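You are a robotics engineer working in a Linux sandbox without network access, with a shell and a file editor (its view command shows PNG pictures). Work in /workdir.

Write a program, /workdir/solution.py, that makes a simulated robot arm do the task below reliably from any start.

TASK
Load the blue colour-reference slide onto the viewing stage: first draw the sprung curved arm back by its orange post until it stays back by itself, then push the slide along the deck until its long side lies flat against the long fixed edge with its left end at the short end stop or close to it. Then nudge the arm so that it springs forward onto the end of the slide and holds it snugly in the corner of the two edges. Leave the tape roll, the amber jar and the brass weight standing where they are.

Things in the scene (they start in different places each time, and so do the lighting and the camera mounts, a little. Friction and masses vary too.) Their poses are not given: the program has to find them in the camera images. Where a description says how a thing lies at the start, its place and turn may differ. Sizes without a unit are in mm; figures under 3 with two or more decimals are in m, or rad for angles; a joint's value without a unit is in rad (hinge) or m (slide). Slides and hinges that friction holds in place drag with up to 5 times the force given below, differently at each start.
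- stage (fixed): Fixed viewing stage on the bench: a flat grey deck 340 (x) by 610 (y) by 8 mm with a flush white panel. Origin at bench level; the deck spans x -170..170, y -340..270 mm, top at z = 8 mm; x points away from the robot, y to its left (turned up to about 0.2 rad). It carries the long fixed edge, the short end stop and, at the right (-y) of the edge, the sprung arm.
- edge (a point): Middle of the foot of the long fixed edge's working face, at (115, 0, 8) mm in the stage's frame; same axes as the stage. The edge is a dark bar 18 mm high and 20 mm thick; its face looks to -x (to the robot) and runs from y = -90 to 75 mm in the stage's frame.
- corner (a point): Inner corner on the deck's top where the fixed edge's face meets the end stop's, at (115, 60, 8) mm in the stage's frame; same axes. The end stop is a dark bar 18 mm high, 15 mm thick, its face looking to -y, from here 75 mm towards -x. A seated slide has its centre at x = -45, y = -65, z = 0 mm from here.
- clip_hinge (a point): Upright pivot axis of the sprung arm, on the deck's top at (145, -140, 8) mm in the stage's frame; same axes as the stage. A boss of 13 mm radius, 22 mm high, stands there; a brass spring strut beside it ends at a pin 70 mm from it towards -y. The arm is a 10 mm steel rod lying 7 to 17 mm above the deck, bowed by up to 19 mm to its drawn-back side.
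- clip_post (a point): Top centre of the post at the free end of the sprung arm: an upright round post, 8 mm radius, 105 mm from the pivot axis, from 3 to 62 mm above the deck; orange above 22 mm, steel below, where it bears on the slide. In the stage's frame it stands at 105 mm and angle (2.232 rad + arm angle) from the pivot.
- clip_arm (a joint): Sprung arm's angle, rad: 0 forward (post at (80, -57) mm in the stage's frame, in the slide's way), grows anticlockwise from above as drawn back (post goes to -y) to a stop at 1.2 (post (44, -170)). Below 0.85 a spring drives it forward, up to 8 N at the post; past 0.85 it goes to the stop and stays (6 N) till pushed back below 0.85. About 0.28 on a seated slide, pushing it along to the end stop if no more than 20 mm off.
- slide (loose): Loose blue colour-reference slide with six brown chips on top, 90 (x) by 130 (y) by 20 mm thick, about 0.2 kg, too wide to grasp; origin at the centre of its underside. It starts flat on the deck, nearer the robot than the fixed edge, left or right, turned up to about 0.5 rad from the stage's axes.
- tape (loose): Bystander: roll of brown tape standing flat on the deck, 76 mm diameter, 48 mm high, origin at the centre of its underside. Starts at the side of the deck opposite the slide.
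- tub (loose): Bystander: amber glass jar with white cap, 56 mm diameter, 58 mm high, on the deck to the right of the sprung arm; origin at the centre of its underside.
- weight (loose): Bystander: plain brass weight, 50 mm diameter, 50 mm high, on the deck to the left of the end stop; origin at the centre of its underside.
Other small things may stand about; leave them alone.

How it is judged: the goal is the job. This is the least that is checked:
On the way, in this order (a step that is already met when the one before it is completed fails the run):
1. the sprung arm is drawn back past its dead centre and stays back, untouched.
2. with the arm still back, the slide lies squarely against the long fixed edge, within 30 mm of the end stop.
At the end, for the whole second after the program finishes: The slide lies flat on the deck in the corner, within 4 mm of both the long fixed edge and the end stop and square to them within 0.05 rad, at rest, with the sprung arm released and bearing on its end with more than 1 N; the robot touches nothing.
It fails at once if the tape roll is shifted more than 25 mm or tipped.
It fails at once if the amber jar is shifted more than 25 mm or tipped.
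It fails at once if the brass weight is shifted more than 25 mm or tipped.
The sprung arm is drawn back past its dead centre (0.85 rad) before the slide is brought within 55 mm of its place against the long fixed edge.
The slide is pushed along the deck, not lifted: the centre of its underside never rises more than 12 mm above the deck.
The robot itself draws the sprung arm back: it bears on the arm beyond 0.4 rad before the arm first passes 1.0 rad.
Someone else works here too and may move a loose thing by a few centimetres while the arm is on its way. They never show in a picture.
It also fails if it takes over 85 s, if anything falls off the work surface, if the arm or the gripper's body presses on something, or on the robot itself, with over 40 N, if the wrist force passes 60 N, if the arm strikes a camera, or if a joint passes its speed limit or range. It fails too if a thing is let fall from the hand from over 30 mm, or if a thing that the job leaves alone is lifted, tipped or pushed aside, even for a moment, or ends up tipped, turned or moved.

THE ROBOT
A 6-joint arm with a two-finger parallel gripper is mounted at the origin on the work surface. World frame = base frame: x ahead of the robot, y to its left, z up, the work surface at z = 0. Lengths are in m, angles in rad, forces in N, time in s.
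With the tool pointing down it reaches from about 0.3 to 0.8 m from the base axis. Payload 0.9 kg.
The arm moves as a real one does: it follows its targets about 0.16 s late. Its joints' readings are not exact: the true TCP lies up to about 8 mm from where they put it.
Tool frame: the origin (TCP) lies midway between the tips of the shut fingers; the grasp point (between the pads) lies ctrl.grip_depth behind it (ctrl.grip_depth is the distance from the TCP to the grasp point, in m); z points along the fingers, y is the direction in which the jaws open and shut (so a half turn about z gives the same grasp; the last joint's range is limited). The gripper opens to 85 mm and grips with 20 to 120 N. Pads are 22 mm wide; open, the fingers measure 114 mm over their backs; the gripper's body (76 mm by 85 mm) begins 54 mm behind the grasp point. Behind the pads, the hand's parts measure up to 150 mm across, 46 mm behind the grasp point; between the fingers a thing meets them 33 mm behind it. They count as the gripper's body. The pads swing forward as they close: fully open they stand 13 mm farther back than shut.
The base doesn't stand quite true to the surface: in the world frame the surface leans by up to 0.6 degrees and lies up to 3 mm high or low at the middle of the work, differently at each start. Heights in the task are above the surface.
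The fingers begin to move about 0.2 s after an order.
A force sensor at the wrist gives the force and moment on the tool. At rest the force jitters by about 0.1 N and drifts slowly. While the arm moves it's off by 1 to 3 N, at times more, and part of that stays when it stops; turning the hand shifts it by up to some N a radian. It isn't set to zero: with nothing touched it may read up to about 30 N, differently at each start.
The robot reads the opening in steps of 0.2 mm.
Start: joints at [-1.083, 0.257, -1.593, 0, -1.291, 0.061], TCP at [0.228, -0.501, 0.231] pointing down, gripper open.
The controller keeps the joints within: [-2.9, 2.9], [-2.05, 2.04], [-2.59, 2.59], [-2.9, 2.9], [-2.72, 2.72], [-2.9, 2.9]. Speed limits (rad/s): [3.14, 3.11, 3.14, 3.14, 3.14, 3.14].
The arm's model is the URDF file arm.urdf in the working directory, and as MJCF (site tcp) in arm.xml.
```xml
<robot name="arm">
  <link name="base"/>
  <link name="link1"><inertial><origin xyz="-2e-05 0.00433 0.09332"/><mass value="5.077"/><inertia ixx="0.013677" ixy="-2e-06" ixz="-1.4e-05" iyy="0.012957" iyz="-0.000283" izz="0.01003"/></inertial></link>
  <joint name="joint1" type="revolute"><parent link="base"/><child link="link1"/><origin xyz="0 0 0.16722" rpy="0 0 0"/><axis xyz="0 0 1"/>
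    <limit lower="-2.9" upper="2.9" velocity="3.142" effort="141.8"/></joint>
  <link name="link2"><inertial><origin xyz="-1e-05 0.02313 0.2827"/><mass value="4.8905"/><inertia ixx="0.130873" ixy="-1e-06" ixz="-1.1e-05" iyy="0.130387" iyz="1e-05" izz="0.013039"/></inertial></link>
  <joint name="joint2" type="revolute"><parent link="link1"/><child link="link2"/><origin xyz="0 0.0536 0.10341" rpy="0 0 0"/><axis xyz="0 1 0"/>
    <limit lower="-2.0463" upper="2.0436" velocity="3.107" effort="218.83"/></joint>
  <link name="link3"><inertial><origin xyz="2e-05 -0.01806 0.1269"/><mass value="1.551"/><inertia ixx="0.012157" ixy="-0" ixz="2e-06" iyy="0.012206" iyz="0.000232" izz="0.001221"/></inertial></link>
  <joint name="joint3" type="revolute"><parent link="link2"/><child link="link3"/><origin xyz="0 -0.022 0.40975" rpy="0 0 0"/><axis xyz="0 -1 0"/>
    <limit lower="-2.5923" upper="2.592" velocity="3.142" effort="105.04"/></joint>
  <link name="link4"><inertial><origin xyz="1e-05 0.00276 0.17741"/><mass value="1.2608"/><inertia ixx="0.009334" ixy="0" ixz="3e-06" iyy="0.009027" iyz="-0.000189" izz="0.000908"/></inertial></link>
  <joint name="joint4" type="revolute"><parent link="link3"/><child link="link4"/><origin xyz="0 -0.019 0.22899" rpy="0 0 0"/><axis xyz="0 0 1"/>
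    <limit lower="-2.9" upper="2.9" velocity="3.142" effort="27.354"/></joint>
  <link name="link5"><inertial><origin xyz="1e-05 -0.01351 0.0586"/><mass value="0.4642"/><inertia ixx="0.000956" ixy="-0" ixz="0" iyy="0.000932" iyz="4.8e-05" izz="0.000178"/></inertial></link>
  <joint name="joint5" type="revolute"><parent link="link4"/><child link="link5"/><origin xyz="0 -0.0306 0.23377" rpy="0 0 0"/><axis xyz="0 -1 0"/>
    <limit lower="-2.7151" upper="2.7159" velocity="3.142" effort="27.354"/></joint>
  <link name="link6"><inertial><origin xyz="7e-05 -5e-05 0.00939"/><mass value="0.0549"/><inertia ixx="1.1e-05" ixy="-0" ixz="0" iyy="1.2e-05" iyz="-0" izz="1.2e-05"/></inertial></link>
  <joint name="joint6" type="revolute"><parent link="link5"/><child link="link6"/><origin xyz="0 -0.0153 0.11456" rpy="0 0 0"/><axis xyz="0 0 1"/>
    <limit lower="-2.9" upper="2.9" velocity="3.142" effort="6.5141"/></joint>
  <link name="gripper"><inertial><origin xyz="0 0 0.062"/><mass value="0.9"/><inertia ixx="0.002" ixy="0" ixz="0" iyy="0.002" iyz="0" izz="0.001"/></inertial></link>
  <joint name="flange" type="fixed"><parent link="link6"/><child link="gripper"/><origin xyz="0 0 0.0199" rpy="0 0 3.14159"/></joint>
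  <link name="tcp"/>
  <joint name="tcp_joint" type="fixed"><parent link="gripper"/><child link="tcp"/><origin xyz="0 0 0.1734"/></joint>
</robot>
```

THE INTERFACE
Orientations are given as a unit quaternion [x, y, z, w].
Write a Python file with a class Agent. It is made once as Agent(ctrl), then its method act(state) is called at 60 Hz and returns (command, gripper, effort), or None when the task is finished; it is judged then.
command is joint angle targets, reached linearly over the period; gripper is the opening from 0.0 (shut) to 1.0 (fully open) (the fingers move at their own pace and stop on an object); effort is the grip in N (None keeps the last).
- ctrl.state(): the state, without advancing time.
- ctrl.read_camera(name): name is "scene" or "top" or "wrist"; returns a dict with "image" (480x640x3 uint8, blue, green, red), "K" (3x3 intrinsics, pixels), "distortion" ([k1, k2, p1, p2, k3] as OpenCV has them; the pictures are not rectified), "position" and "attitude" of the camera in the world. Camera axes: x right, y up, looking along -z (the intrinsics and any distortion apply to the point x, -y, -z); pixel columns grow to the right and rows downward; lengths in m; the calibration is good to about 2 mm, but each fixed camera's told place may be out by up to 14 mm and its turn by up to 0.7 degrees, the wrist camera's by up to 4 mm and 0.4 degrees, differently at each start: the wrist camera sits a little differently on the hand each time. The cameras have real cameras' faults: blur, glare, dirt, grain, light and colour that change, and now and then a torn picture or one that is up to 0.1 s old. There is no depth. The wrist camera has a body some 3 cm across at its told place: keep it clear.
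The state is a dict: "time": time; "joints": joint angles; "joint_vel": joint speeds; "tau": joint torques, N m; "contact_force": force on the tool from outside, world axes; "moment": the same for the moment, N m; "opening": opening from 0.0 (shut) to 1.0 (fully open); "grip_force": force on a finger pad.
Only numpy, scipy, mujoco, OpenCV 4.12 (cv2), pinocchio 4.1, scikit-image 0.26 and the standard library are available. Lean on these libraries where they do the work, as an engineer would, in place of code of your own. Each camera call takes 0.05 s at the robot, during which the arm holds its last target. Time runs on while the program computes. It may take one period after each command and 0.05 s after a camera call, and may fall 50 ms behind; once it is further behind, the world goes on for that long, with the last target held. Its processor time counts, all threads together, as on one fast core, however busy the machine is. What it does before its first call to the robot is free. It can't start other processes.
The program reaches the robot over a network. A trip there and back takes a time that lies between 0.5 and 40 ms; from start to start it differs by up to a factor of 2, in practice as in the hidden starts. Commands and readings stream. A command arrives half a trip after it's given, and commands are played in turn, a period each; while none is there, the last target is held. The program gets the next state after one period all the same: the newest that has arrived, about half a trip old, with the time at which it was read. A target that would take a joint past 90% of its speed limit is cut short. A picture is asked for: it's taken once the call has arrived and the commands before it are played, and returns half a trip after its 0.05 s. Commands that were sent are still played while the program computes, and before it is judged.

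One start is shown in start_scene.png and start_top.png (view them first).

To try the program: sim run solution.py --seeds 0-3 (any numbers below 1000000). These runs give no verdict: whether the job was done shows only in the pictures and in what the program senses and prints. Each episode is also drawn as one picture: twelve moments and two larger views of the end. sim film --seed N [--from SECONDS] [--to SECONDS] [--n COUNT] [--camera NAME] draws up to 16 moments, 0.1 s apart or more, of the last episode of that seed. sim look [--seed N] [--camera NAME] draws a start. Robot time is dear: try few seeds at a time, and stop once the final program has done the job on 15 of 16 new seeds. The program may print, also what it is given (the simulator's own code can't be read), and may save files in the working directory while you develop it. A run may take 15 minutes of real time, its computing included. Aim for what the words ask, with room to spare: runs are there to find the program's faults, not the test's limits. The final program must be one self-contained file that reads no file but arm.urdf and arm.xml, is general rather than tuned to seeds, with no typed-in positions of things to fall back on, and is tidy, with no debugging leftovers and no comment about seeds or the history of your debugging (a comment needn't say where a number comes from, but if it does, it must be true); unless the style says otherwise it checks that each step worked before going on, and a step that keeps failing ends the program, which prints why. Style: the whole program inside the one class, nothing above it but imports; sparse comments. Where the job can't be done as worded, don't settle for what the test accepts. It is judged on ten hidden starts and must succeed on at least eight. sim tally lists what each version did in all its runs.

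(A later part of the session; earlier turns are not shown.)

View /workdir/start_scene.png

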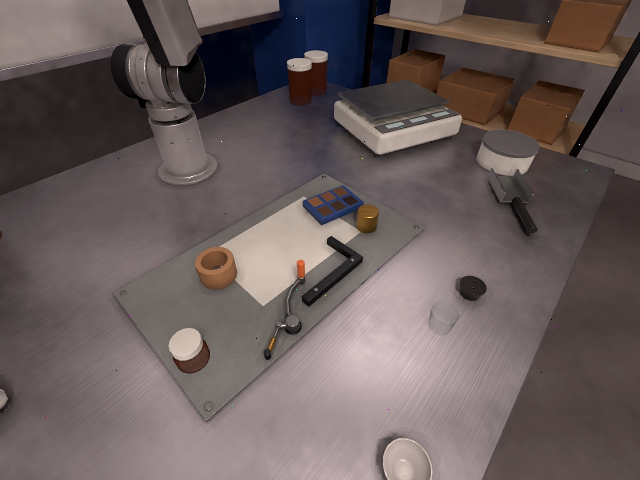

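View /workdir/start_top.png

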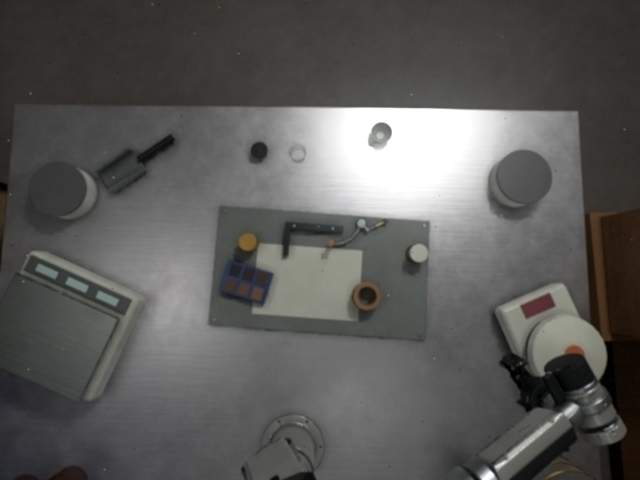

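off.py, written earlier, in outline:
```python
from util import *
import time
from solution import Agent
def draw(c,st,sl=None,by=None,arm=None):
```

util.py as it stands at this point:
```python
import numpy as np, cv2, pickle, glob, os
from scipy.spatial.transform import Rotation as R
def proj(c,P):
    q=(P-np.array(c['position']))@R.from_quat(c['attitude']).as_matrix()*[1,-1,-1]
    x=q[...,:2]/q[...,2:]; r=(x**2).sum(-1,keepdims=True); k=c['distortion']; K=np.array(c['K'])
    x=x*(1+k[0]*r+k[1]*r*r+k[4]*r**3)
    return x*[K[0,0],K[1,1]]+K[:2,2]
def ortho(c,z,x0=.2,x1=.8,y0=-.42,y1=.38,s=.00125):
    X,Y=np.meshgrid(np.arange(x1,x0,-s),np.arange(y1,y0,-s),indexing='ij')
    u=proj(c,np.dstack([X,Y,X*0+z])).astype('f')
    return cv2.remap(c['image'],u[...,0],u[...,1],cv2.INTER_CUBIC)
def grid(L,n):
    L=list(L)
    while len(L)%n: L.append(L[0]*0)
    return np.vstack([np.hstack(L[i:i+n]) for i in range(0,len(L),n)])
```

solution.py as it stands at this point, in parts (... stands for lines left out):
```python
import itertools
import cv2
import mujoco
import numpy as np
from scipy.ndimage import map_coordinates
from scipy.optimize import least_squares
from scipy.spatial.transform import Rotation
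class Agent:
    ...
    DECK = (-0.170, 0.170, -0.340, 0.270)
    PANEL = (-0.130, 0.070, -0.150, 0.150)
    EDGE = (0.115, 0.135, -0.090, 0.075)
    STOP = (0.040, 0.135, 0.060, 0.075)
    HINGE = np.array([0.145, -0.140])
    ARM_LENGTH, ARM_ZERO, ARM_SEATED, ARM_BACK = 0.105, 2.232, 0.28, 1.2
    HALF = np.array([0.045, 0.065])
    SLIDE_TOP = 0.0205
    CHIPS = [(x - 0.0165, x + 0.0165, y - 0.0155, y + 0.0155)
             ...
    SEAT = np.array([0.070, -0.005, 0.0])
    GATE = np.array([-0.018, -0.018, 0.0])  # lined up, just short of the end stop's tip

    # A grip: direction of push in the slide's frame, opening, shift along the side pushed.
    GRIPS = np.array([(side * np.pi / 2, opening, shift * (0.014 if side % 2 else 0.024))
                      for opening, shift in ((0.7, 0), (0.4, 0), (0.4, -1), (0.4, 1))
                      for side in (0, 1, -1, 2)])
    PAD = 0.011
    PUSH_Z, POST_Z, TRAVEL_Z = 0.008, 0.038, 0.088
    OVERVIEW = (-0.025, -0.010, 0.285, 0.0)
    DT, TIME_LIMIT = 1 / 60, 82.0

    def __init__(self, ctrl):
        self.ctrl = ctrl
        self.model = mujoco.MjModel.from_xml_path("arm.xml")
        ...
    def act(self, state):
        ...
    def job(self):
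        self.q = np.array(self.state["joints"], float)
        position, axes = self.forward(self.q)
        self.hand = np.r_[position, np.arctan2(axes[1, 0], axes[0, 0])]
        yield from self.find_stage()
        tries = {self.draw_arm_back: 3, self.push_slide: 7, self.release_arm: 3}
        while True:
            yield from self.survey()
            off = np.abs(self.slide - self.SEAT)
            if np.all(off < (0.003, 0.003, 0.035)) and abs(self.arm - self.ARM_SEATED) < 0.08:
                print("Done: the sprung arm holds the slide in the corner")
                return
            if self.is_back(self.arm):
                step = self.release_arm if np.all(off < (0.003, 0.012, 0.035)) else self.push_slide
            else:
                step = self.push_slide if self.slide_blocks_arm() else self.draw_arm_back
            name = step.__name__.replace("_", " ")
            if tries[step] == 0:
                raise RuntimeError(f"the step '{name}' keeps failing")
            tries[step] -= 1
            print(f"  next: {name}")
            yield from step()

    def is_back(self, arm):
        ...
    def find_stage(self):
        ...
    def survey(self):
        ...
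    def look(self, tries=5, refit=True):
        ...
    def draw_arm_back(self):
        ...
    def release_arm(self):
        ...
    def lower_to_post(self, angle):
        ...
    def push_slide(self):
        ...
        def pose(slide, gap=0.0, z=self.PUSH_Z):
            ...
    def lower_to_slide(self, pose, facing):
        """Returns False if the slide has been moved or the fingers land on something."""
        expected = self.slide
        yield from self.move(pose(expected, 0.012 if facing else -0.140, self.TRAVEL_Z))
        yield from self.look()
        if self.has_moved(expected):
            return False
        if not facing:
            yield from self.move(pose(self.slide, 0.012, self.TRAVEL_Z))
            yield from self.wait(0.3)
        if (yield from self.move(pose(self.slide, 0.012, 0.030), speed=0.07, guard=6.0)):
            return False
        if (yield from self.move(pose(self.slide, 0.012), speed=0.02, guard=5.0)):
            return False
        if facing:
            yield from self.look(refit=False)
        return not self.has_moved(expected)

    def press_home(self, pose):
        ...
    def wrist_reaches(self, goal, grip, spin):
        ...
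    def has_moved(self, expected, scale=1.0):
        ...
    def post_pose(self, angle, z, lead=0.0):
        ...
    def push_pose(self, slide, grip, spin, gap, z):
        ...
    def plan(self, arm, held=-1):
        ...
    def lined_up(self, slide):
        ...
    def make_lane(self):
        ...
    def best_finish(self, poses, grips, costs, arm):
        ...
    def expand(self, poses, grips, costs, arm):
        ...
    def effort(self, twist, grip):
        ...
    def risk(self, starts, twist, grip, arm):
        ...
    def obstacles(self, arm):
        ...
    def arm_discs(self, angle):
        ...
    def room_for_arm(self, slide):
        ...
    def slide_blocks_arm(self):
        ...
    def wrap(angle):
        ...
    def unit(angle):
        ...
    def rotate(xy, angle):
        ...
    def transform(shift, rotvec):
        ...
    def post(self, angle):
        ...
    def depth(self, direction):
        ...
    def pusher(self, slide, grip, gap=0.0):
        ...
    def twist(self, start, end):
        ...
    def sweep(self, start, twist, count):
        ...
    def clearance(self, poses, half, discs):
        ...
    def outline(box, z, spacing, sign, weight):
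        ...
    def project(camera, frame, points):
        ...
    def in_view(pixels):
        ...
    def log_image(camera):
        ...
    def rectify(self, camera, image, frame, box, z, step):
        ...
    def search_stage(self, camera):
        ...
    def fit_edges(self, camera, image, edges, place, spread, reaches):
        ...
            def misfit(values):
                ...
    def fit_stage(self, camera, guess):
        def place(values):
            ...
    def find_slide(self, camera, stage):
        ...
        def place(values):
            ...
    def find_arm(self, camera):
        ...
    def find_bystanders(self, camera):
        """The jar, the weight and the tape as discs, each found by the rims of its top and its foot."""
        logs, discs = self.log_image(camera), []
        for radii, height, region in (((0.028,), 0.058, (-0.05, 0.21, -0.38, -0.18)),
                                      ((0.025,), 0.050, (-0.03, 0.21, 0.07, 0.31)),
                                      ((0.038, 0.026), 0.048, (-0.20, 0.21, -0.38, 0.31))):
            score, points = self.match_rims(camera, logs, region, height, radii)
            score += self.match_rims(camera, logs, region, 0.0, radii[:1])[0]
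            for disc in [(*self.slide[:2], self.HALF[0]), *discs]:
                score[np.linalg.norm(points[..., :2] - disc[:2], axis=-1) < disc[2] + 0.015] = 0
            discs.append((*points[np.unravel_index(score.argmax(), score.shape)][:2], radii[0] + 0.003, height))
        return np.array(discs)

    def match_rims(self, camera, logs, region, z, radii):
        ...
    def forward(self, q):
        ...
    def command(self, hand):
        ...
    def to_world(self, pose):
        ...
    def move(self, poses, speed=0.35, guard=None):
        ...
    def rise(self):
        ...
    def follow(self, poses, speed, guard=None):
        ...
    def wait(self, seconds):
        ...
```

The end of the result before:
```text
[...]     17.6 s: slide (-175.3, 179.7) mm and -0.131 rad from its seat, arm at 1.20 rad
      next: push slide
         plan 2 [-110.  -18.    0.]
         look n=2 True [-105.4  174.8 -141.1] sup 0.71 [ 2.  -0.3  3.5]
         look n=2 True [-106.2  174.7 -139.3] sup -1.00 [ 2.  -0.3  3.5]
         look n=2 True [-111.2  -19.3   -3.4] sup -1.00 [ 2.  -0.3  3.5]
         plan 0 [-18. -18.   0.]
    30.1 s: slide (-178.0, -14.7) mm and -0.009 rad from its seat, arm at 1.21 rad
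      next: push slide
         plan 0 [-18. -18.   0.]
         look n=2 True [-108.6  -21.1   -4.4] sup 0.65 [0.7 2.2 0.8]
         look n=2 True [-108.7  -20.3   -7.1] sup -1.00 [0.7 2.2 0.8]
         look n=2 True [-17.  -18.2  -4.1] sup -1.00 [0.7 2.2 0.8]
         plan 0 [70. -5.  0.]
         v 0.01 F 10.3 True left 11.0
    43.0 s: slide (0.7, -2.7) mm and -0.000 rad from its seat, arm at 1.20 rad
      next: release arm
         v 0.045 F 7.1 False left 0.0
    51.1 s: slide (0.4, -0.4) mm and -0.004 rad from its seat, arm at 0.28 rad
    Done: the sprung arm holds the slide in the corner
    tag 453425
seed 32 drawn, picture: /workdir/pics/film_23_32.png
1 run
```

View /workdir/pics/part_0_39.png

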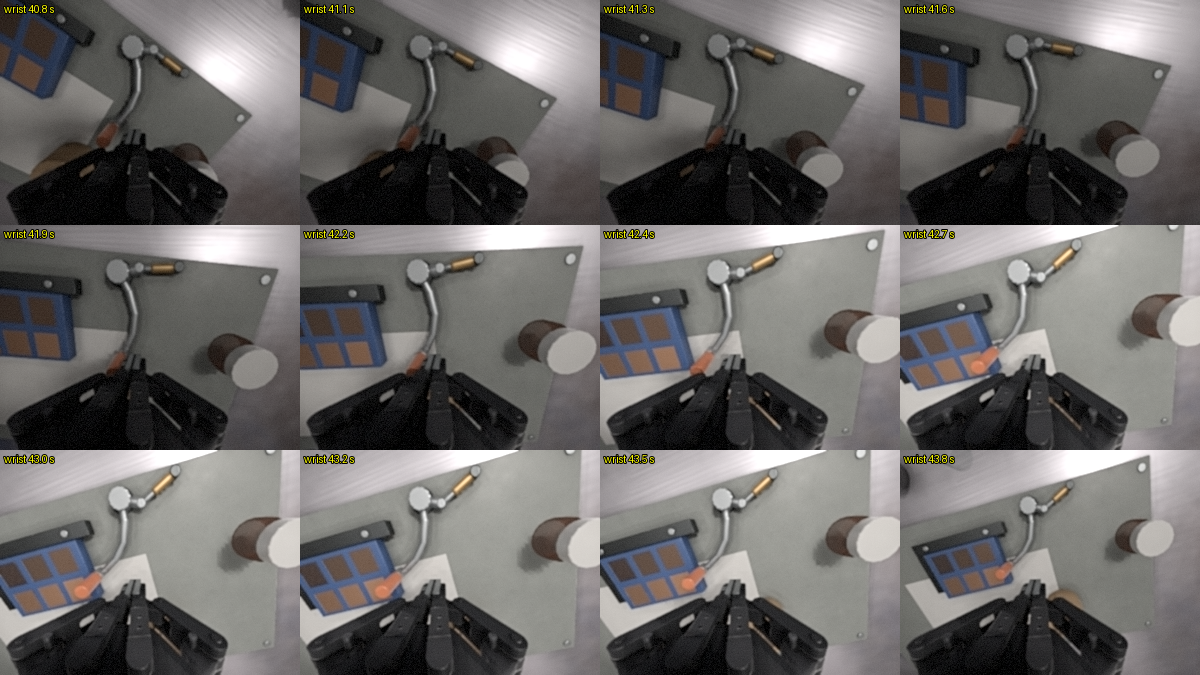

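```bash
cd /workdir; python - <<'E'
s=open('solution.py').read()
a='''            score, points = self.match_rims(camera, logs, region, height, radii)
            score += self.match_rims(camera, logs, region, 0.0, radii[:1])[0]
'''
assert a in s
s=s.replace(a,'''            top, points = self.match_rims(camera, logs, region, height, radii)
            foot, _ = self.match_rims(camera, logs, region, 0.0, radii[:1])
            score = np.maximum(top, 0) ** 2 * np.maximum(foot, 0)
''')
open('solution.py','w').write(s)
E
cat > by2.py <<'E'
from off import *
out=[]
for f in sorted(glob.glob('d/r*.pkl')):
    rec,tr=pickle.load(open(f,'rb')); B=[]
    for r in rec:
        if 'by' in r: A.stage,A.slide=r['st'],r['sl']; b=A.find_bystanders(r['c']); B.append(b[:,:2]*1e3)
    out.append(draw(r['c'],r['st'],None,b)[40:300])
    B=np.array(B); print(f,B[0].round().tolist(),np.abs(B-B[0]).max((0,2)).round(1))
for f in glob.glob('d/q*.pkl'):
    c=pickle.load(open(f,'rb'))[2]; A.stage=A.fit_stage(c,A.search_stage(c))[0]; A.slide=A.find_slide(c,A.stage); out.append(draw(c,A.stage,None,A.find_bystanders(c))[:260])
cv2.imwrite('a.png',grid(out,3))
E
python by2.py
```

View /workdir/a.png

```text
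d/r439388.pkl [[56.0, -302.0], [100.0, 228.0], [-56.0, -150.0]] [2. 2. 2.]
d/r443492.pkl [[86.0, -306.0], [62.0, 170.0], [-68.0, 140.0]] [6. 0. 2.]
d/r448081.pkl [[48.0, -294.0], [100.0, 184.0], [-70.0, 146.0]] [2. 2. 0.]
d/r453425.pkl [[74.0, -282.0], [90.0, 154.0], [-60.0, -156.0]] [2. 2. 0.]
d/r453591.pkl [[82.0, -308.0], [72.0, 186.0], [-82.0, 132.0]] [2. 0. 2.]
d/r458071.pkl [[58.0, -306.0], [116.0, 140.0], [-72.0, 122.0]] [2. 0. 0.]
d/r475344.pkl [[92.0, -302.0], [76.0, 156.0], [-66.0, 154.0]] [0. 2. 0.]
```

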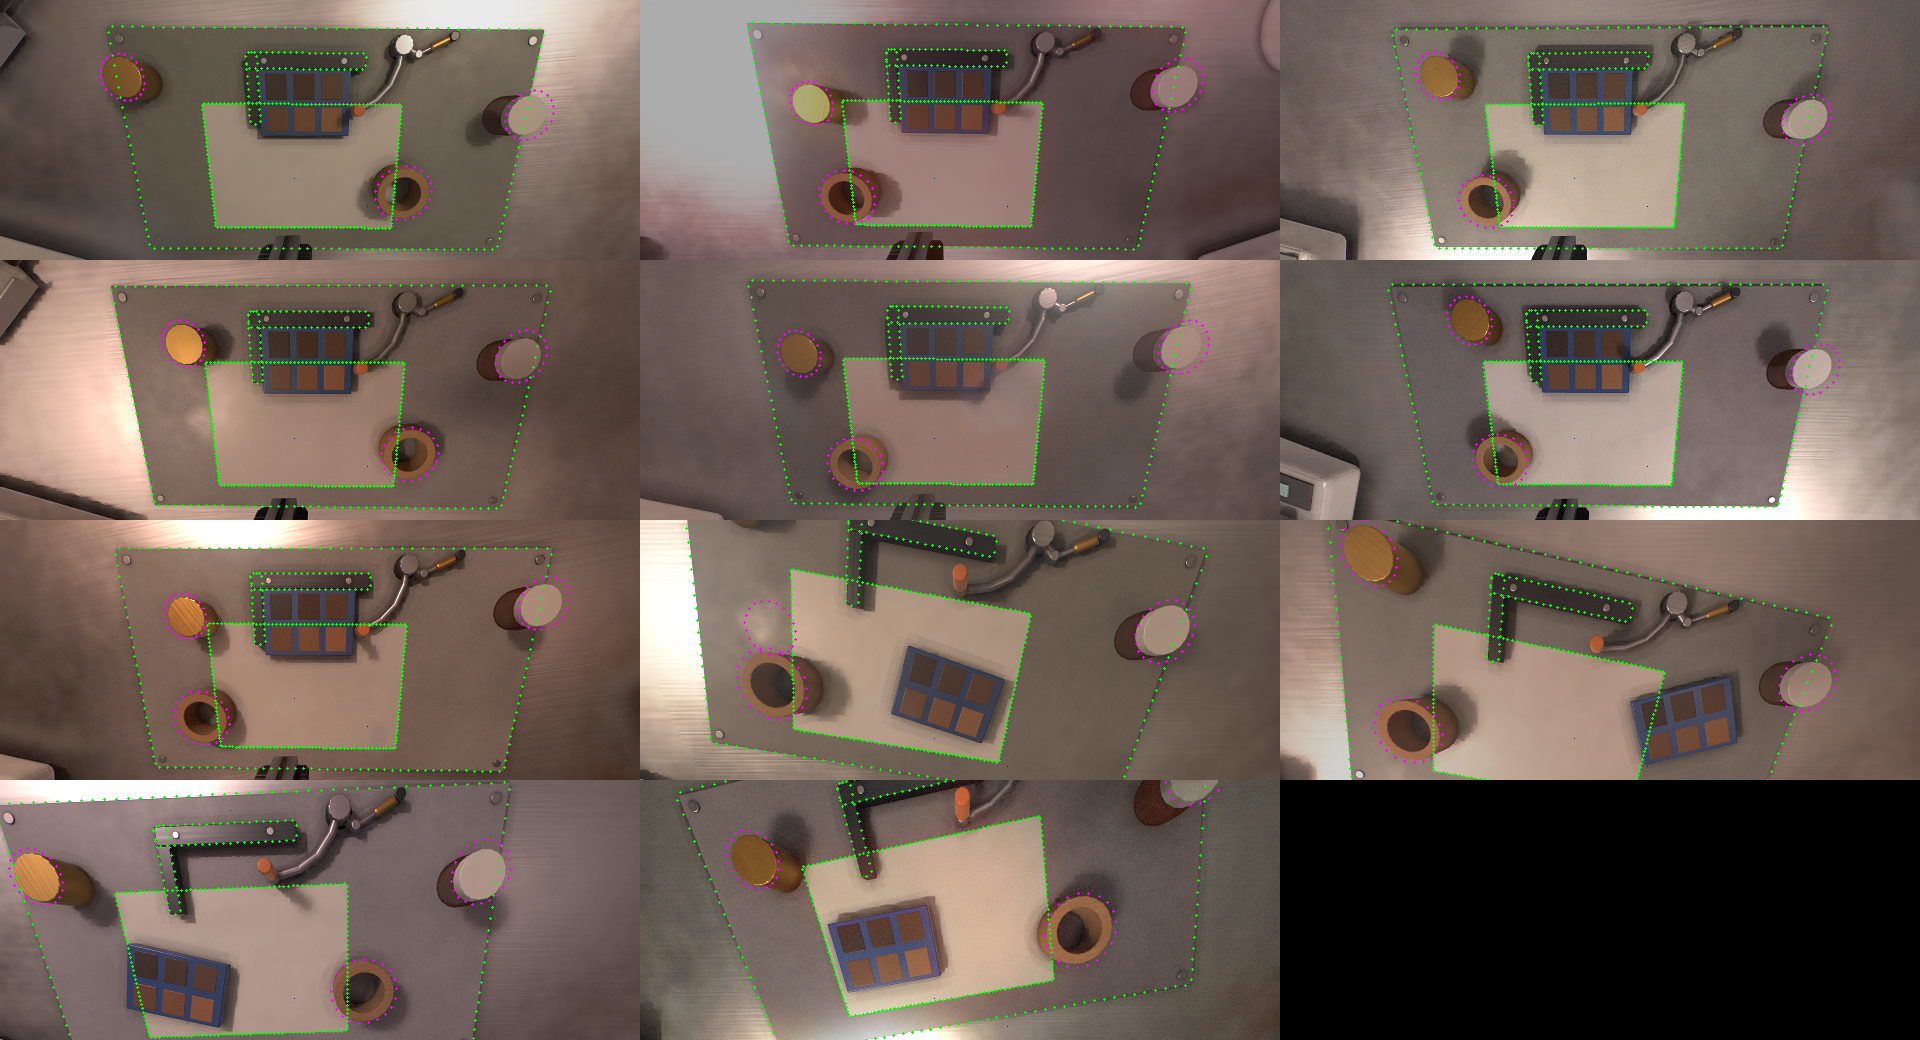

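```bash
cd /workdir; python - <<'E'
from off import *
S=[]
for f in sorted(glob.glob('d/r*.pkl')):
    r=pickle.load(open(f,'rb'))[0][-1]; A.stage=r['st']; L=A.log_image(r['c'])
    S.append([A.match_rims(r['c'],L,(-0.05,0.21,-0.38,-0.18),.058,(q,))[0].max() for q in (.023,.024,.025,.026,.027,.028)])
print(np.mean(S,0))
s=open('solution.py').read()
a=s.index("        for radii, height, region"); b=s.index("            score = np.maximum(top")
s=s[:a]+'''        for radius, height, rims, region in ((0.028, 0.058, (0.0255,), (-0.05, 0.21, -0.38, -0.18)),
                                             (0.025, 0.050, (0.025,), (-0.03, 0.21, 0.07, 0.31)),
                                             (0.038, 0.048, (0.038, 0.026), (-0.20, 0.21, -0.38, 0.31))):
            top, points = self.match_rims(camera, logs, region, height, rims)
            foot, _ = self.match_rims(camera, logs, region, 0.0, (radius,))
'''+s[b:].replace("radii[0] + 0.003","radius + 0.003")
open('solution.py','w').write(s)
E
python by2.py; sed -n 215,400p solution.py
```

```text
[ 88.40548  101.057556 102.601395  94.451744  88.2326    84.721054]
d/r439388.pkl [[54.0, -300.0], [100.0, 228.0], [-56.0, -150.0]] [0. 2. 2.]
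d/r443492.pkl [[86.0, -302.0], [62.0, 170.0], [-68.0, 140.0]] [2. 0. 2.]
d/r448081.pkl [[48.0, -296.0], [100.0, 184.0], [-70.0, 146.0]] [2. 2. 0.]
d/r453425.pkl [[72.0, -280.0], [90.0, 154.0], [-60.0, -156.0]] [2. 2. 0.]
d/r453591.pkl [[82.0, -304.0], [72.0, 186.0], [-82.0, 132.0]] [0. 0. 2.]
d/r458071.pkl [[58.0, -302.0], [116.0, 140.0], [-72.0, 122.0]] [2. 0. 0.]
d/r475344.pkl [[90.0, -300.0], [76.0, 156.0], [-66.0, 154.0]] [0. 2. 0.]
        if (yield from self.move(pose(self.slide, 0.012, 0.030), speed=0.07, guard=6.0)):
            return False
        if (yield from self.move(pose(self.slide, 0.012), speed=0.02, guard=5.0)):
            return False
        if facing:
            yield from self.look(refit=False)
        return not self.has_moved(expected)

    def press_home(self, pose):
        short = self.SEAT - (0.007, 0.003, 0)
        if self.slide[0] < short[0]:
            path = [pose(p) for p in np.linspace(self.slide, short, 20)]
            if (yield from self.move(path, speed=0.05, guard=10.0)):
                return
        else:
            short[1] = self.slide[1]
        yield from self.move(pose(short, -0.018), speed=0.010, guard=7.0)

    def wrist_reaches(self, goal, grip, spin):
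        hands = [self.to_world(self.push_pose(slide, grip, spin, 0.0, 0.0)) for slide in (self.slide, goal)]
        return all(abs(np.arctan2(y, x) + 0.08 - yaw) < 2.75 for x, y, _, yaw in hands)

    def has_moved(self, expected, scale=1.0):
        return np.any(np.abs(self.slide - expected) > scale * np.array([0.006, 0.006, 0.06]))

    def post_pose(self, angle, z, lead=0.0):
        return np.r_[self.post(angle), z, self.ARM_ZERO + angle - lead - np.pi]

    def push_pose(self, slide, grip, spin, gap, z):
        x, y, yaw = self.pusher(slide, grip, gap)
        tips_back = 0.013 * self.GRIPS[grip, 1] ** 2.5
        return np.array([x, y, z - tips_back, yaw + spin])

    # Planning the pushes

    def plan(self, arm, held=-1):
        """The grip and the slide's goal for the first push of the cheapest route, or (None, None).

        The sprung arm stands at the given angle during the first push and is back for the rest.
        """
        if self.is_back(arm) and self.lined_up(self.slide):
            return 0, self.SEAT
        poses, grips, costs = self.slide[None], np.array([held]), np.zeros(1)
        firsts, best, best_cost = None, None, np.inf
        for depth in range(3):
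            node, grip, goal, cost = self.best_finish(poses, grips, costs, arm)
            if cost < best_cost:
                best, best_cost = (np.r_[grip, goal] if firsts is None else firsts[node]), cost
            if depth == 2 or (depth == 1 and best_cost < 5.5):
                break
            node, grips, poses, costs = self.expand(poses, grips, costs, arm)
            firsts = np.c_[grips, poses] if firsts is None else firsts[node]
            arm = self.ARM_BACK
            if len(poses) == 0:
                break
        return (None, None) if best is None else (int(best[0]), best[1:])

    def lined_up(self, slide):
        to_edge, to_stop, turn = self.SEAT - slide
        least = 0.005 + 0.045 * abs(turn) if to_edge > 0.065 else -0.003
        most = 0.010 + 0.15 * to_edge
        return to_edge < 0.100 and abs(turn) < 0.21 and least < to_stop < most

    def make_lane(self):
        """Poses from which pushing on the near side seats the slide, and what that costs."""
        lane = np.array(list(itertools.product(
            np.arange(-0.110, 0.071, 0.012), self.GATE[1] + np.arange(-2, 3) * 0.007, np.arange(-2, 3) * 0.1)))
        cost = 0.2 + self.effort(self.twist(lane, self.GATE), np.zeros(len(lane), int))
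        ready = np.array([self.lined_up(p + (0, 0.003, 0)) and self.lined_up(p - (0, 0.003, 0)) for p in lane])
        cost[ready] = 0.2 + 3 * np.abs(lane[ready, 2])
        return lane[np.isfinite(cost)], cost[np.isfinite(cost)]

    def best_finish(self, poses, grips, costs, arm):
        """The cheapest single push from one of the poses to the gate or into the lane."""
        goals, rest = np.vstack([self.GATE, self.lane]), np.r_[0.0, self.lane_cost]
        twist = self.twist(poses[:, None], goals)
        ahead = twist[..., :2] @ self.unit(self.GRIPS[:, 0]).T
        node, target, grip = np.nonzero(ahead > 0.95 * np.linalg.norm(twist[..., :2], axis=-1, keepdims=True))
        twist = twist[node, target]
        cost = costs[node] + self.effort(twist, grip) + (grip != grips[node]) + rest[target] + (grip != 0)
        order = np.argsort(cost)[:np.isfinite(cost).sum()]
        order = np.r_[order[:600], order[600::1 + len(order) // 1500]]
        if len(order) == 0:
            return None, None, None, np.inf
        total = cost[order] + self.risk(poses[node[order]], twist[order], grip[order], arm)
        k = order[np.argmin(total)]
        return node[k], grip[k], goals[target[k]], total.min()

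    def expand(self, poses, grips, costs, arm):
        """Where one more short push can take the slide."""
        moves = np.array(list(itertools.product(
            range(len(self.GRIPS)), (0.02, 0.04, 0.065, 0.095), (-0.25, 0.0, 0.25), np.linspace(-6, 6, 9))))
        grip, (length, slip, bend) = moves[:, 0].astype(int), moves[:, 1:].T
        twist = np.c_[self.unit(self.GRIPS[grip, 0] + slip), bend] * length[:, None]
        effort = self.effort(twist, grip)
        node, move = (a.ravel() for a in np.meshgrid(np.argsort(costs)[:25], np.flatnonzero(np.isfinite(effort))))
        grip, twist = grip[move], twist[move]
        cost = costs[node] + effort[move] + (grip != grips[node]) + 0.2 + self.risk(poses[node], twist, grip, arm)
        ends = self.sweep(poses[node], twist, 2)[-1]
        order = np.argsort(cost)[:np.isfinite(cost).sum()]
        cells = np.c_[np.round(ends / (0.008, 0.008, 0.08)), grip][order]
        keep = order[np.sort(np.unique(cells, axis=0, return_index=True)[1])[:1200]]
        return node[keep], grip[keep], ends[keep], cost[keep]

    def effort(self, twist, grip):
        """Cost of a push; infinite if the slide would slip on the fingers or pivot about one."""
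        direction, opening, shift = self.GRIPS[grip].T
        ahead, aside = self.rotate(twist[:, :2], -direction).T
        ahead = np.maximum(ahead, 1e-6)
        slip = aside / ahead
        off_centre = shift + self.depth(direction) * slip + 0.07 ** 2 * twist[:, 2] / ahead
        strain = np.maximum(np.abs(slip) / 0.32, np.abs(off_centre) / (0.0425 * opening - 0.005))
        return np.where((strain < 1) & (ahead > 0.004), 0.7 * strain ** 2 + 2 * ahead + 0.7 - opening, np.inf)

    def risk(self, starts, twist, grip, arm):
        """Cost of passing close to things; infinite if the slide or the hand would touch them."""
        path, discs = self.sweep(starts, twist, 12), self.obstacles(arm)
        room = self.clearance(path, self.HALF, discs)
        hands = np.concatenate([self.pusher(path[:1], grip, 0.012), self.pusher(path, grip)])
        span = 0.0425 * self.GRIPS[grip, 1:2]
        fingers = self.clearance(hands, (self.PAD + 0.002, span + 0.015), discs).min(0)
        knuckles = self.clearance(hands, (0.020, span + 0.032), discs[discs[:, 3] > 0.03]).min(0)
        hand_room = np.minimum(fingers, knuckles)
        reach = np.linalg.norm(hands[..., :2] @ self.stage[:2, :2].T + self.stage[:2, 3], axis=-1)
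        allowed = (room.min(0) > np.minimum(room[0] - 0.001, 0.004)) & (hand_room > 0.004)
        x, y, turn = path.transpose(2, 0, 1)
        allowed &= (reach.min(0) > 0.27) & (x.min(0) > np.minimum(x[0] - 0.010, -0.130))
        allowed &= (y[-1] > -0.295) & (y[-1] < 0.225) & (np.abs(turn[-1]) < 1.2)
        if not self.is_back(arm):
            allowed &= (x.max(0) < np.maximum(x[0] + 0.0002, -0.005)) & (x[-1] < -0.005)
            allowed &= self.room_for_arm(path[-1]) > 0.010
        tight = np.maximum(1 - np.array([room[2:].min(0) / 0.016, hand_room / 0.020]), 0)
        return np.where(allowed, 3 * (tight ** 2).sum(0) + 20 * np.maximum(0.31 - reach.min(0), 0), np.inf)

    def obstacles(self, arm):
        """Everything on the deck but the slide, as discs: x, y, radius, height."""
        edge = np.linspace((0.125, -0.082, 0.010, 0.018), (0.125, 0.065, 0.010, 0.018), 6)
        stop = np.linspace((0.046, 0.0675, 0.008, 0.018), (0.100, 0.0675, 0.008, 0.018), 3)
        strut = np.linspace((*self.HINGE, 0.020, 0.022), (0.155, -0.210, 0.010, 0.022), 3)
        return np.vstack([edge, stop, strut, self.arm_discs(arm), self.bystanders])

    def arm_discs(self, angle):
        along = np.array([[0.25], [0.5], [0.75], [1.0]])
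        bow = 0.019 * np.sin(np.pi * along) * self.unit(self.ARM_ZERO + angle + np.pi / 2)
        centres = self.HINGE + along * (self.post(angle) - self.HINGE) + bow
        return np.c_[centres, (0.006, 0.006, 0.006, 0.008), (0.017, 0.017, 0.017, 0.062)]

    def room_for_arm(self, slide):
        angles = np.linspace(min(self.arm + 0.2, self.ARM_BACK), self.ARM_BACK, 15)
        return self.clearance(slide, self.HALF, np.vstack([self.arm_discs(a) for a in angles]))

    def slide_blocks_arm(self):
        """Whether drawing the arm back would strike the slide or shut it in."""
        return self.room_for_arm(self.slide) < 0.003 or self.plan(self.ARM_BACK)[0] is None

    # Plane geometry

    @staticmethod
    def wrap(angle):
        return (angle + np.pi) % (2 * np.pi) - np.pi

    @staticmethod
    def unit(angle):
        return np.stack([np.cos(angle), np.sin(angle)], -1)

    @staticmethod
    def rotate(xy, angle):
        c, s = np.cos(angle), np.sin(angle)
        return np.stack([c * xy[..., 0] - s * xy[..., 1], s * xy[..., 0] + c * xy[..., 1]], -1)

    @staticmethod
    def transform(shift, rotvec):
        matrix = np.eye(4)
        matrix[:3, :3], matrix[:3, 3] = Rotation.from_rotvec(rotvec).as_matrix(), shift
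        return matrix

    def post(self, angle):
        return self.HINGE + self.ARM_LENGTH * self.unit(self.ARM_ZERO + angle)

    def depth(self, direction):
        return np.abs(self.unit(direction)) @ self.HALF

    def pusher(self, slide, grip, gap=0.0):
        direction, _, shift = self.GRIPS[grip].T
        yaw = slide[..., 2] + direction
        offset = np.stack([-self.depth(direction) - self.PAD - gap, shift], -1)
```

```bash
cd /workdir; python - <<'E'
s=open('solution.py').read()
def rep(a,b,n=1):
    global s
    assert s.count(a)==n,(a,s.count(a))
    s=s.replace(a,b)
rep("(0.0255,)","(0.025,)")
rep('''    @staticmethod
    def wrap(angle):
        return (angle + np.pi) % (2 * np.pi) - np.pi

''','')
assert 'wrap' not in s
rep("    PAD = 0.011\n","    PAD, STANDOFF = 0.011, 0.012\n")
rep("pose(expected, 0.012","pose(expected, self.STANDOFF")
rep("pose(self.slide, 0.012","pose(self.slide, self.STANDOFF",3)
rep("grip, 0.012)","grip, self.STANDOFF)")
rep('''        while True:
            yield from self.survey()
''','''        yield from self.survey()
        at_start = self.bystanders
        while True:
''')
rep('''            yield from step()
''','''            yield from step()
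            yield from self.survey()
''')
rep('''                print("Done: the sprung arm holds the slide in the corner")
''','''                shift = 1000 * np.linalg.norm(self.bystanders - at_start, axis=1).max()
                print("Done: the sprung arm holds the slide in the corner; "
                      f"jar, weight and tape are within {shift:.0f} mm of where they were first seen")
''')
open('solution.py','w').write(s)
E
sim run solution.py --seeds 100-107 | sed 's/(forces smoothed.*limit)//' | grep -v 'next:' | tee f1.txt
```

```text
seed 100: ran (45.26 s, 0.39 s of it while the program computed)
  peaks : {'wrist_N': 11.82, 'joint_speed': 0.57}
  printed:
    4.0 s: slide (-113.6, 167.5) mm and 0.175 rad from its seat, arm at -0.00 rad
    12.6 s: slide (-113.7, 167.5) mm and 0.177 rad from its seat, arm at 1.20 rad
    24.7 s: slide (-95.0, -12.0) mm and -0.011 rad from its seat, arm at 1.20 rad
    35.8 s: slide (-0.0, -4.1) mm and 0.007 rad from its seat, arm at 1.19 rad
    43.9 s: slide (0.3, -0.1) mm and 0.006 rad from its seat, arm at 0.28 rad
    Done: the sprung arm holds the slide in the corner; jar, weight and tape are within 0 mm of where they were first seen
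seed 101: ran (46.44 s, 0.57 s of it while the program computed)
  peaks : {'wrist_N': 10.17, 'joint_speed': 0.6}
  printed:
    3.9 s: slide (-152.0, 161.9) mm and 0.200 rad from its seat, arm at -0.01 rad
    12.6 s: slide (-152.0, 162.1) mm and 0.199 rad from its seat, arm at 1.20 rad
    24.7 s: slide (-116.0, -11.4) mm and 0.006 rad from its seat, arm at 1.19 rad
    36.9 s: slide (0.2, -2.6) mm and 0.001 rad from its seat, arm at 1.20 rad
    45.0 s: slide (0.4, 0.7) mm and -0.007 rad from its seat, arm at 0.28 rad
    Done: the sprung arm holds the slide in the corner; jar, weight and tape are within 0 mm of where they were first seen
seed 102: ran (44.43 s, 0.32 s of it while the program computed)
  peaks : {'wrist_N': 10.73, 'joint_speed': 0.54}
  printed:
    3.9 s: slide (-135.8, 150.9) mm and 0.467 rad from its seat, arm at -0.01 rad
    12.5 s: slide (-135.9, 150.7) mm and 0.461 rad from its seat, arm at 1.21 rad
    24.4 s: slide (-89.8, -14.4) mm and 0.007 rad from its seat, arm at 1.21 rad
    34.9 s: slide (0.2, -4.1) mm and 0.007 rad from its seat, arm at 1.21 rad
    43.0 s: slide (-0.8, 0.7) mm and 0.009 rad from its seat, arm at 0.28 rad
    Done: the sprung arm holds the slide in the corner; jar, weight and tape are within 2 mm of where they were first seen
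seed 103: ran (46.03 s, 0.43 s of it while the program computed)
  peaks : {'wrist_N': 10.78, 'joint_speed': 0.57}
  printed:
    3.8 s: slide (-115.5, -192.0) mm and -0.152 rad from its seat, arm at -0.01 rad
    12.3 s: slide (-115.6, -191.9) mm and -0.155 rad from its seat, arm at 1.20 rad
    24.5 s: slide (-108.5, -14.9) mm and -0.010 rad from its seat, arm at 1.20 rad
    36.5 s: slide (0.9, -3.1) mm and 0.002 rad from its seat, arm at 1.21 rad
    44.6 s: slide (0.5, 0.5) mm and 0.006 rad from its seat, arm at 0.27 rad
    Done: the sprung arm holds the slide in the corner; jar, weight and tape are within 2 mm of where they were first seen
seed 104: ran (46.88 s, 0.56 s of it while the program computed)
  peaks : {'wrist_N': 10.86, 'joint_speed': 0.64}
  printed:
    3.8 s: slide (-156.9, -192.8) mm and -0.049 rad from its seat, arm at -0.01 rad
    12.5 s: slide (-157.1, -192.1) mm and -0.048 rad from its seat, arm at 1.20 rad
    24.8 s: slide (-145.8, -13.2) mm and -0.002 rad from its seat, arm at 1.20 rad
    37.3 s: slide (0.6, -4.5) mm and -0.003 rad from its seat, arm at 1.20 rad
    45.5 s: slide (0.5, 0.8) mm and 0.001 rad from its seat, arm at 0.27 rad
    Done: the sprung arm holds the slide in the corner; jar, weight and tape are within 2 mm of where they were first seen
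seed 105: ran (45.84 s, 0.28 s of it while the program computed)
  peaks : {'wrist_N': 11.12, 'joint_speed': 0.57}
  printed:
    4.0 s: slide (-109.4, -154.2) mm and 0.175 rad from its seat, arm at -0.00 rad
    12.5 s: slide (-109.3, -154.3) mm and 0.176 rad from its seat, arm at 1.20 rad
    24.2 s: slide (-134.2, -12.3) mm and 0.002 rad from its seat, arm at 1.20 rad
    36.3 s: slide (0.3, -1.1) mm and 0.000 rad from its seat, arm at 1.20 rad
    44.4 s: slide (-0.0, -0.1) mm and -0.012 rad from its seat, arm at 0.28 rad
    Done: the sprung arm holds the slide in the corner; jar, weight and tape are within 0 mm of where they were first seen
seed 106: ran (45.08 s, 0.33 s of it while the program computed)
  peaks : {'wrist_N': 11.04, 'joint_speed': 0.57}
  printed:
    3.4 s: slide (-97.1, -180.3) mm and 0.025 rad from its seat, arm at -0.00 rad
    11.9 s: slide (-97.5, -180.6) mm and 0.025 rad from its seat, arm at 1.20 rad
    23.9 s: slide (-107.5, -12.0) mm and -0.001 rad from its seat, arm at 1.20 rad
    35.6 s: slide (-0.6, -2.2) mm and 0.007 rad from its seat, arm at 1.20 rad
    43.7 s: slide (0.2, 0.3) mm and 0.004 rad from its seat, arm at 0.28 rad
    Done: the sprung arm holds the slide in the corner; jar, weight and tape are within 2 mm of where they were first seen
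seed 107: ran (45.15 s, 0.48 s of it while the program computed)
  peaks : {'wrist_N': 11.9, 'joint_speed': 0.6}
  printed:
    3.8 s: slide (-157.1, 93.6) mm and 0.219 rad from its seat, arm at -0.01 rad
    12.4 s: slide (-157.2, 92.9) mm and 0.228 rad from its seat, arm at 1.21 rad
    23.4 s: slide (-129.9, -13.5) mm and 0.001 rad from its seat, arm at 1.21 rad
    35.6 s: slide (0.5, -1.8) mm and 0.019 rad from its seat, arm at 1.21 rad
    43.8 s: slide (1.2, 0.9) mm and -0.001 rad from its seat, arm at 0.26 rad
    Done: the sprung arm holds the slide in the corner; jar, weight and tape are within 2 mm of where they were first seen
seed 100 drawn, picture: /workdir/pics/film_31_100.png
seed 101 drawn, picture: /workdir/pics/film_31_101.png
seed 102 drawn, picture: /workdir/pics/film_31_102.png
seed 103 drawn, picture: /workdir/pics/film_31_103.png
seed 104 drawn, picture: /workdir/pics/film_31_104.png
seed 105 drawn, picture: /workdir/pics/film_31_105.png
seed 106 drawn, picture: /workdir/pics/film_31_106.png
seed 107 drawn, picture: /workdir/pics/film_31_107.png
8 run
```

```bash
cd /workdir; sim run solution.py --seeds 108-115 | sed 's/(forces smoothed.*limit)//' | grep -v 'next:' | tee f2.txt; sim tally; python -c "
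from util import *
import re
F=re.findall(r'/\S+png',open('f1.txt').read()+open('f2.txt').read())
cv2.imwrite('a.png',grid([cv2.imread(f)[715:965,80:540] for f in F],4))"
```

View /workdir/a.png

```text
seed 108: ran (48.07 s, 0.52 s of it while the program computed)
  peaks : {'wrist_N': 11.74, 'joint_speed': 0.61}
  printed:
    4.0 s: slide (-168.9, -232.7) mm and -0.014 rad from its seat, arm at -0.00 rad
    12.5 s: slide (-169.1, -232.2) mm and -0.014 rad from its seat, arm at 1.19 rad
    25.6 s: slide (-158.2, -14.3) mm and -0.001 rad from its seat, arm at 1.19 rad
    38.5 s: slide (0.1, -5.1) mm and -0.002 rad from its seat, arm at 1.19 rad
    46.6 s: slide (0.3, 0.5) mm and 0.003 rad from its seat, arm at 0.28 rad
    Done: the sprung arm holds the slide in the corner; jar, weight and tape are within 2 mm of where they were first seen
seed 109: ran (55.57 s, 0.53 s of it while the program computed)
  peaks : {'wrist_N': 11.52, 'joint_speed': 0.6}
  printed:
    4.0 s: slide (-64.6, -172.4) mm and -0.320 rad from its seat, arm at -0.01 rad
    13.8 s: slide (-127.5, -159.2) mm and -0.032 rad from its seat, arm at -0.01 rad
    22.6 s: slide (-127.7, -159.1) mm and -0.031 rad from its seat, arm at 1.20 rad
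    34.3 s: slide (-118.5, -11.5) mm and -0.004 rad from its seat, arm at 1.20 rad
    46.0 s: slide (0.3, -3.6) mm and -0.003 rad from its seat, arm at 1.20 rad
    54.2 s: slide (0.6, 0.1) mm and -0.001 rad from its seat, arm at 0.28 rad
    Done: the sprung arm holds the slide in the corner; jar, weight and tape are within 2 mm of where they were first seen
seed 110: ran (46.13 s, 0.65 s of it while the program computed)
  peaks : {'wrist_N': 11.37, 'joint_speed': 0.61}
  printed:
    4.0 s: slide (-166.5, 118.0) mm and 0.191 rad from its seat, arm at -0.00 rad
    12.6 s: slide (-166.9, 118.1) mm and 0.191 rad from its seat, arm at 1.20 rad
    24.0 s: slide (-140.9, -11.6) mm and 0.001 rad from its seat, arm at 1.20 rad
    36.6 s: slide (0.0, -2.7) mm and 0.007 rad from its seat, arm at 1.20 rad
    44.7 s: slide (0.4, 0.7) mm and -0.001 rad from its seat, arm at 0.28 rad
    Done: the sprung arm holds the slide in the corner; jar, weight and tape are within 0 mm of where they were first seen
seed 111: ran (35.08 s, 0.3 s of it while the program computed)
  peaks : {'wrist_N': 11.39, 'joint_speed': 0.38}
  printed:
    3.9 s: slide (-152.5, -64.8) mm and 0.388 rad from its seat, arm at -0.01 rad
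    12.4 s: slide (-152.7, -64.7) mm and 0.389 rad from its seat, arm at 1.20 rad
    25.5 s: slide (0.5, -1.6) mm and 0.008 rad from its seat, arm at 1.21 rad
    33.7 s: slide (-0.0, 0.8) mm and -0.007 rad from its seat, arm at 0.27 rad
    Done: the sprung arm holds the slide in the corner; jar, weight and tape are within 0 mm of where they were first seen
seed 112: ran (45.08 s, 0.75 s of it while the program computed)
  peaks : {'wrist_N': 11.61, 'joint_speed': 0.57}
  printed:
    4.1 s: slide (-141.0, -99.7) mm and -0.093 rad from its seat, arm at -0.00 rad
    12.8 s: slide (-141.3, -99.8) mm and -0.098 rad from its seat, arm at 1.19 rad
    23.4 s: slide (-133.5, -12.5) mm and 0.008 rad from its seat, arm at 1.19 rad
    35.6 s: slide (0.3, -3.0) mm and -0.004 rad from its seat, arm at 1.20 rad
    43.7 s: slide (0.2, 0.2) mm and -0.002 rad from its seat, arm at 0.28 rad
    Done: the sprung arm holds the slide in the corner; jar, weight and tape are within 2 mm of where they were first seen
seed 113: ran (42.83 s, 0.27 s of it while the program computed)
  peaks : {'wrist_N': 12.23, 'joint_speed': 0.57}
  printed:
    3.9 s: slide (-82.6, -131.3) mm and -0.193 rad from its seat, arm at -0.02 rad
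    14.5 s: slide (-87.3, -9.7) mm and 0.003 rad from its seat, arm at -0.01 rad
    23.0 s: slide (-87.6, -9.6) mm and 0.003 rad from its seat, arm at 1.19 rad
    33.3 s: slide (0.5, -2.9) mm and 0.002 rad from its seat, arm at 1.20 rad
    41.4 s: slide (0.0, 0.3) mm and 0.005 rad from its seat, arm at 0.27 rad
    Done: the sprung arm holds the slide in the corner; jar, weight and tape are within 2 mm of where they were first seen
seed 114: ran (44.01 s, 0.25 s of it while the program computed)
  peaks : {'wrist_N': 10.83, 'joint_speed': 0.52}
  printed:
    3.5 s: slide (-77.6, -202.5) mm and -0.313 rad from its seat, arm at -0.00 rad
    15.2 s: slide (-84.9, -14.5) mm and -0.103 rad from its seat, arm at 0.00 rad
    23.7 s: slide (-84.8, -14.6) mm and -0.097 rad from its seat, arm at 1.19 rad
    34.4 s: slide (0.3, -2.5) mm and -0.009 rad from its seat, arm at 1.19 rad
    42.6 s: slide (0.2, -0.2) mm and -0.001 rad from its seat, arm at 0.28 rad
    Done: the sprung arm holds the slide in the corner; jar, weight and tape are within 2 mm of where they were first seen
seed 115: ran (45.55 s, 0.31 s of it while the program computed)
  peaks : {'wrist_N': 12.33, 'joint_speed': 0.53}
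  printed:
    4.0 s: slide (-110.3, 100.4) mm and -0.357 rad from its seat, arm at 0.00 rad
    12.5 s: slide (-110.3, 100.6) mm and -0.355 rad from its seat, arm at 1.19 rad
    23.9 s: slide (-140.2, -9.8) mm and -0.095 rad from its seat, arm at 1.20 rad
    36.0 s: slide (0.3, -2.6) mm and -0.007 rad from its seat, arm at 1.20 rad
    44.1 s: slide (-0.1, -0.0) mm and 0.006 rad from its seat, arm at 0.29 rad
    Done: the sprung arm holds the slide in the corner; jar, weight and tape are within 0 mm of where they were first seen
seed 108 drawn, picture: /workdir/pics/film_39_108.png
seed 109 drawn, picture: /workdir/pics/film_39_109.png
seed 110 drawn, picture: /workdir/pics/film_39_110.png
seed 111 drawn, picture: /workdir/pics/film_39_111.png
seed 112 drawn, picture: /workdir/pics/film_39_112.png
seed 113 drawn, picture: /workdir/pics/film_39_113.png
seed 114 drawn, picture: /workdir/pics/film_39_114.png
seed 115 drawn, picture: /workdir/pics/film_39_115.png
8 run
version 1, probe.py: 8 runs, on seeds 0-7; peak wrist force 0 N, highest fall 0 mm, largest shift of a thing to be left alone 0 mm
version 2, probe2.py: 4 runs, on seeds 0-3; peak wrist force 1 N, highest fall 0 mm, largest shift of a thing to be left alone 0 mm
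version 3, dev.py: 4 runs, on seeds 0-3; peak wrist force 13 N, highest fall 0 mm, largest shift of a thing to be left alone 0 mm
version 4, dev.py: 6 runs, on seeds 20-21,24,28,39,55; peak wrist force 12 N, highest fall 0 mm, largest shift of a thing to be left alone 0 mm
version 5, dev2.py: 1 runs, on seeds 32; peak wrist force 11 N, highest fall 0 mm, largest shift of a thing to be left alone 0 mm
version 6, solution.py as it stands: 16 runs, on seeds 100-115; peak wrist force 12 N, highest fall 0 mm, largest shift of a thing to be left alone 0 mm
```

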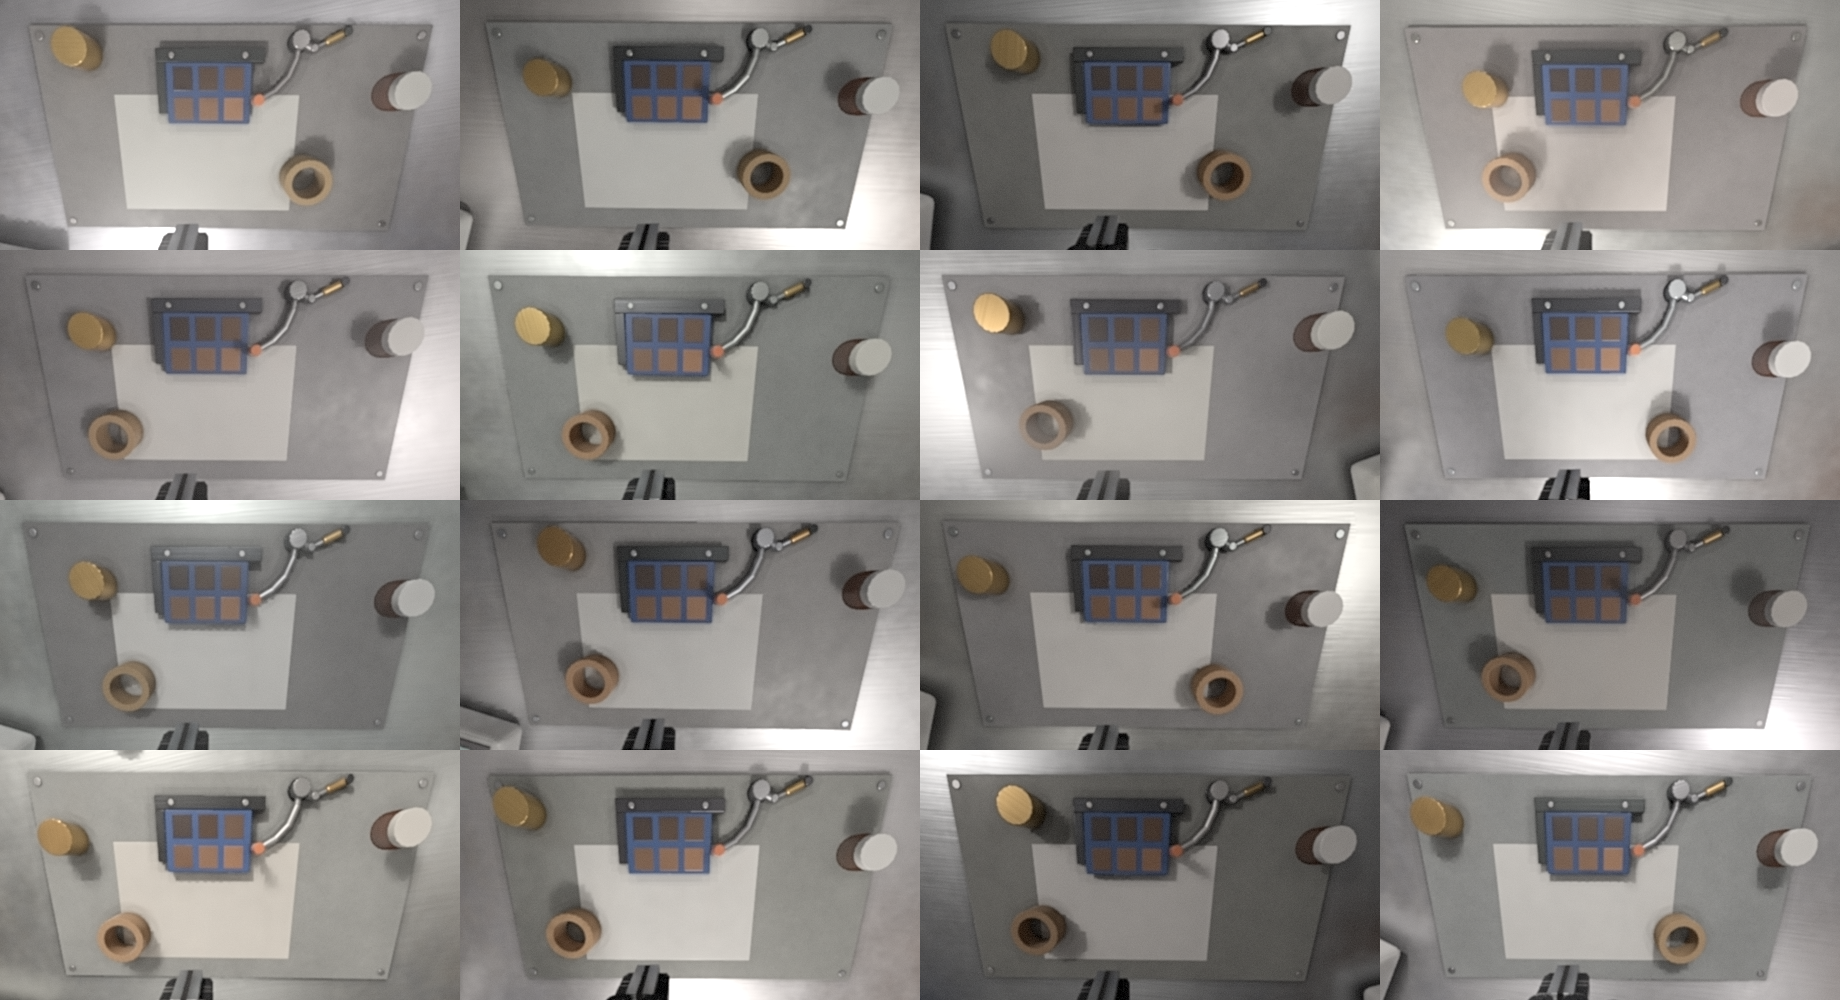

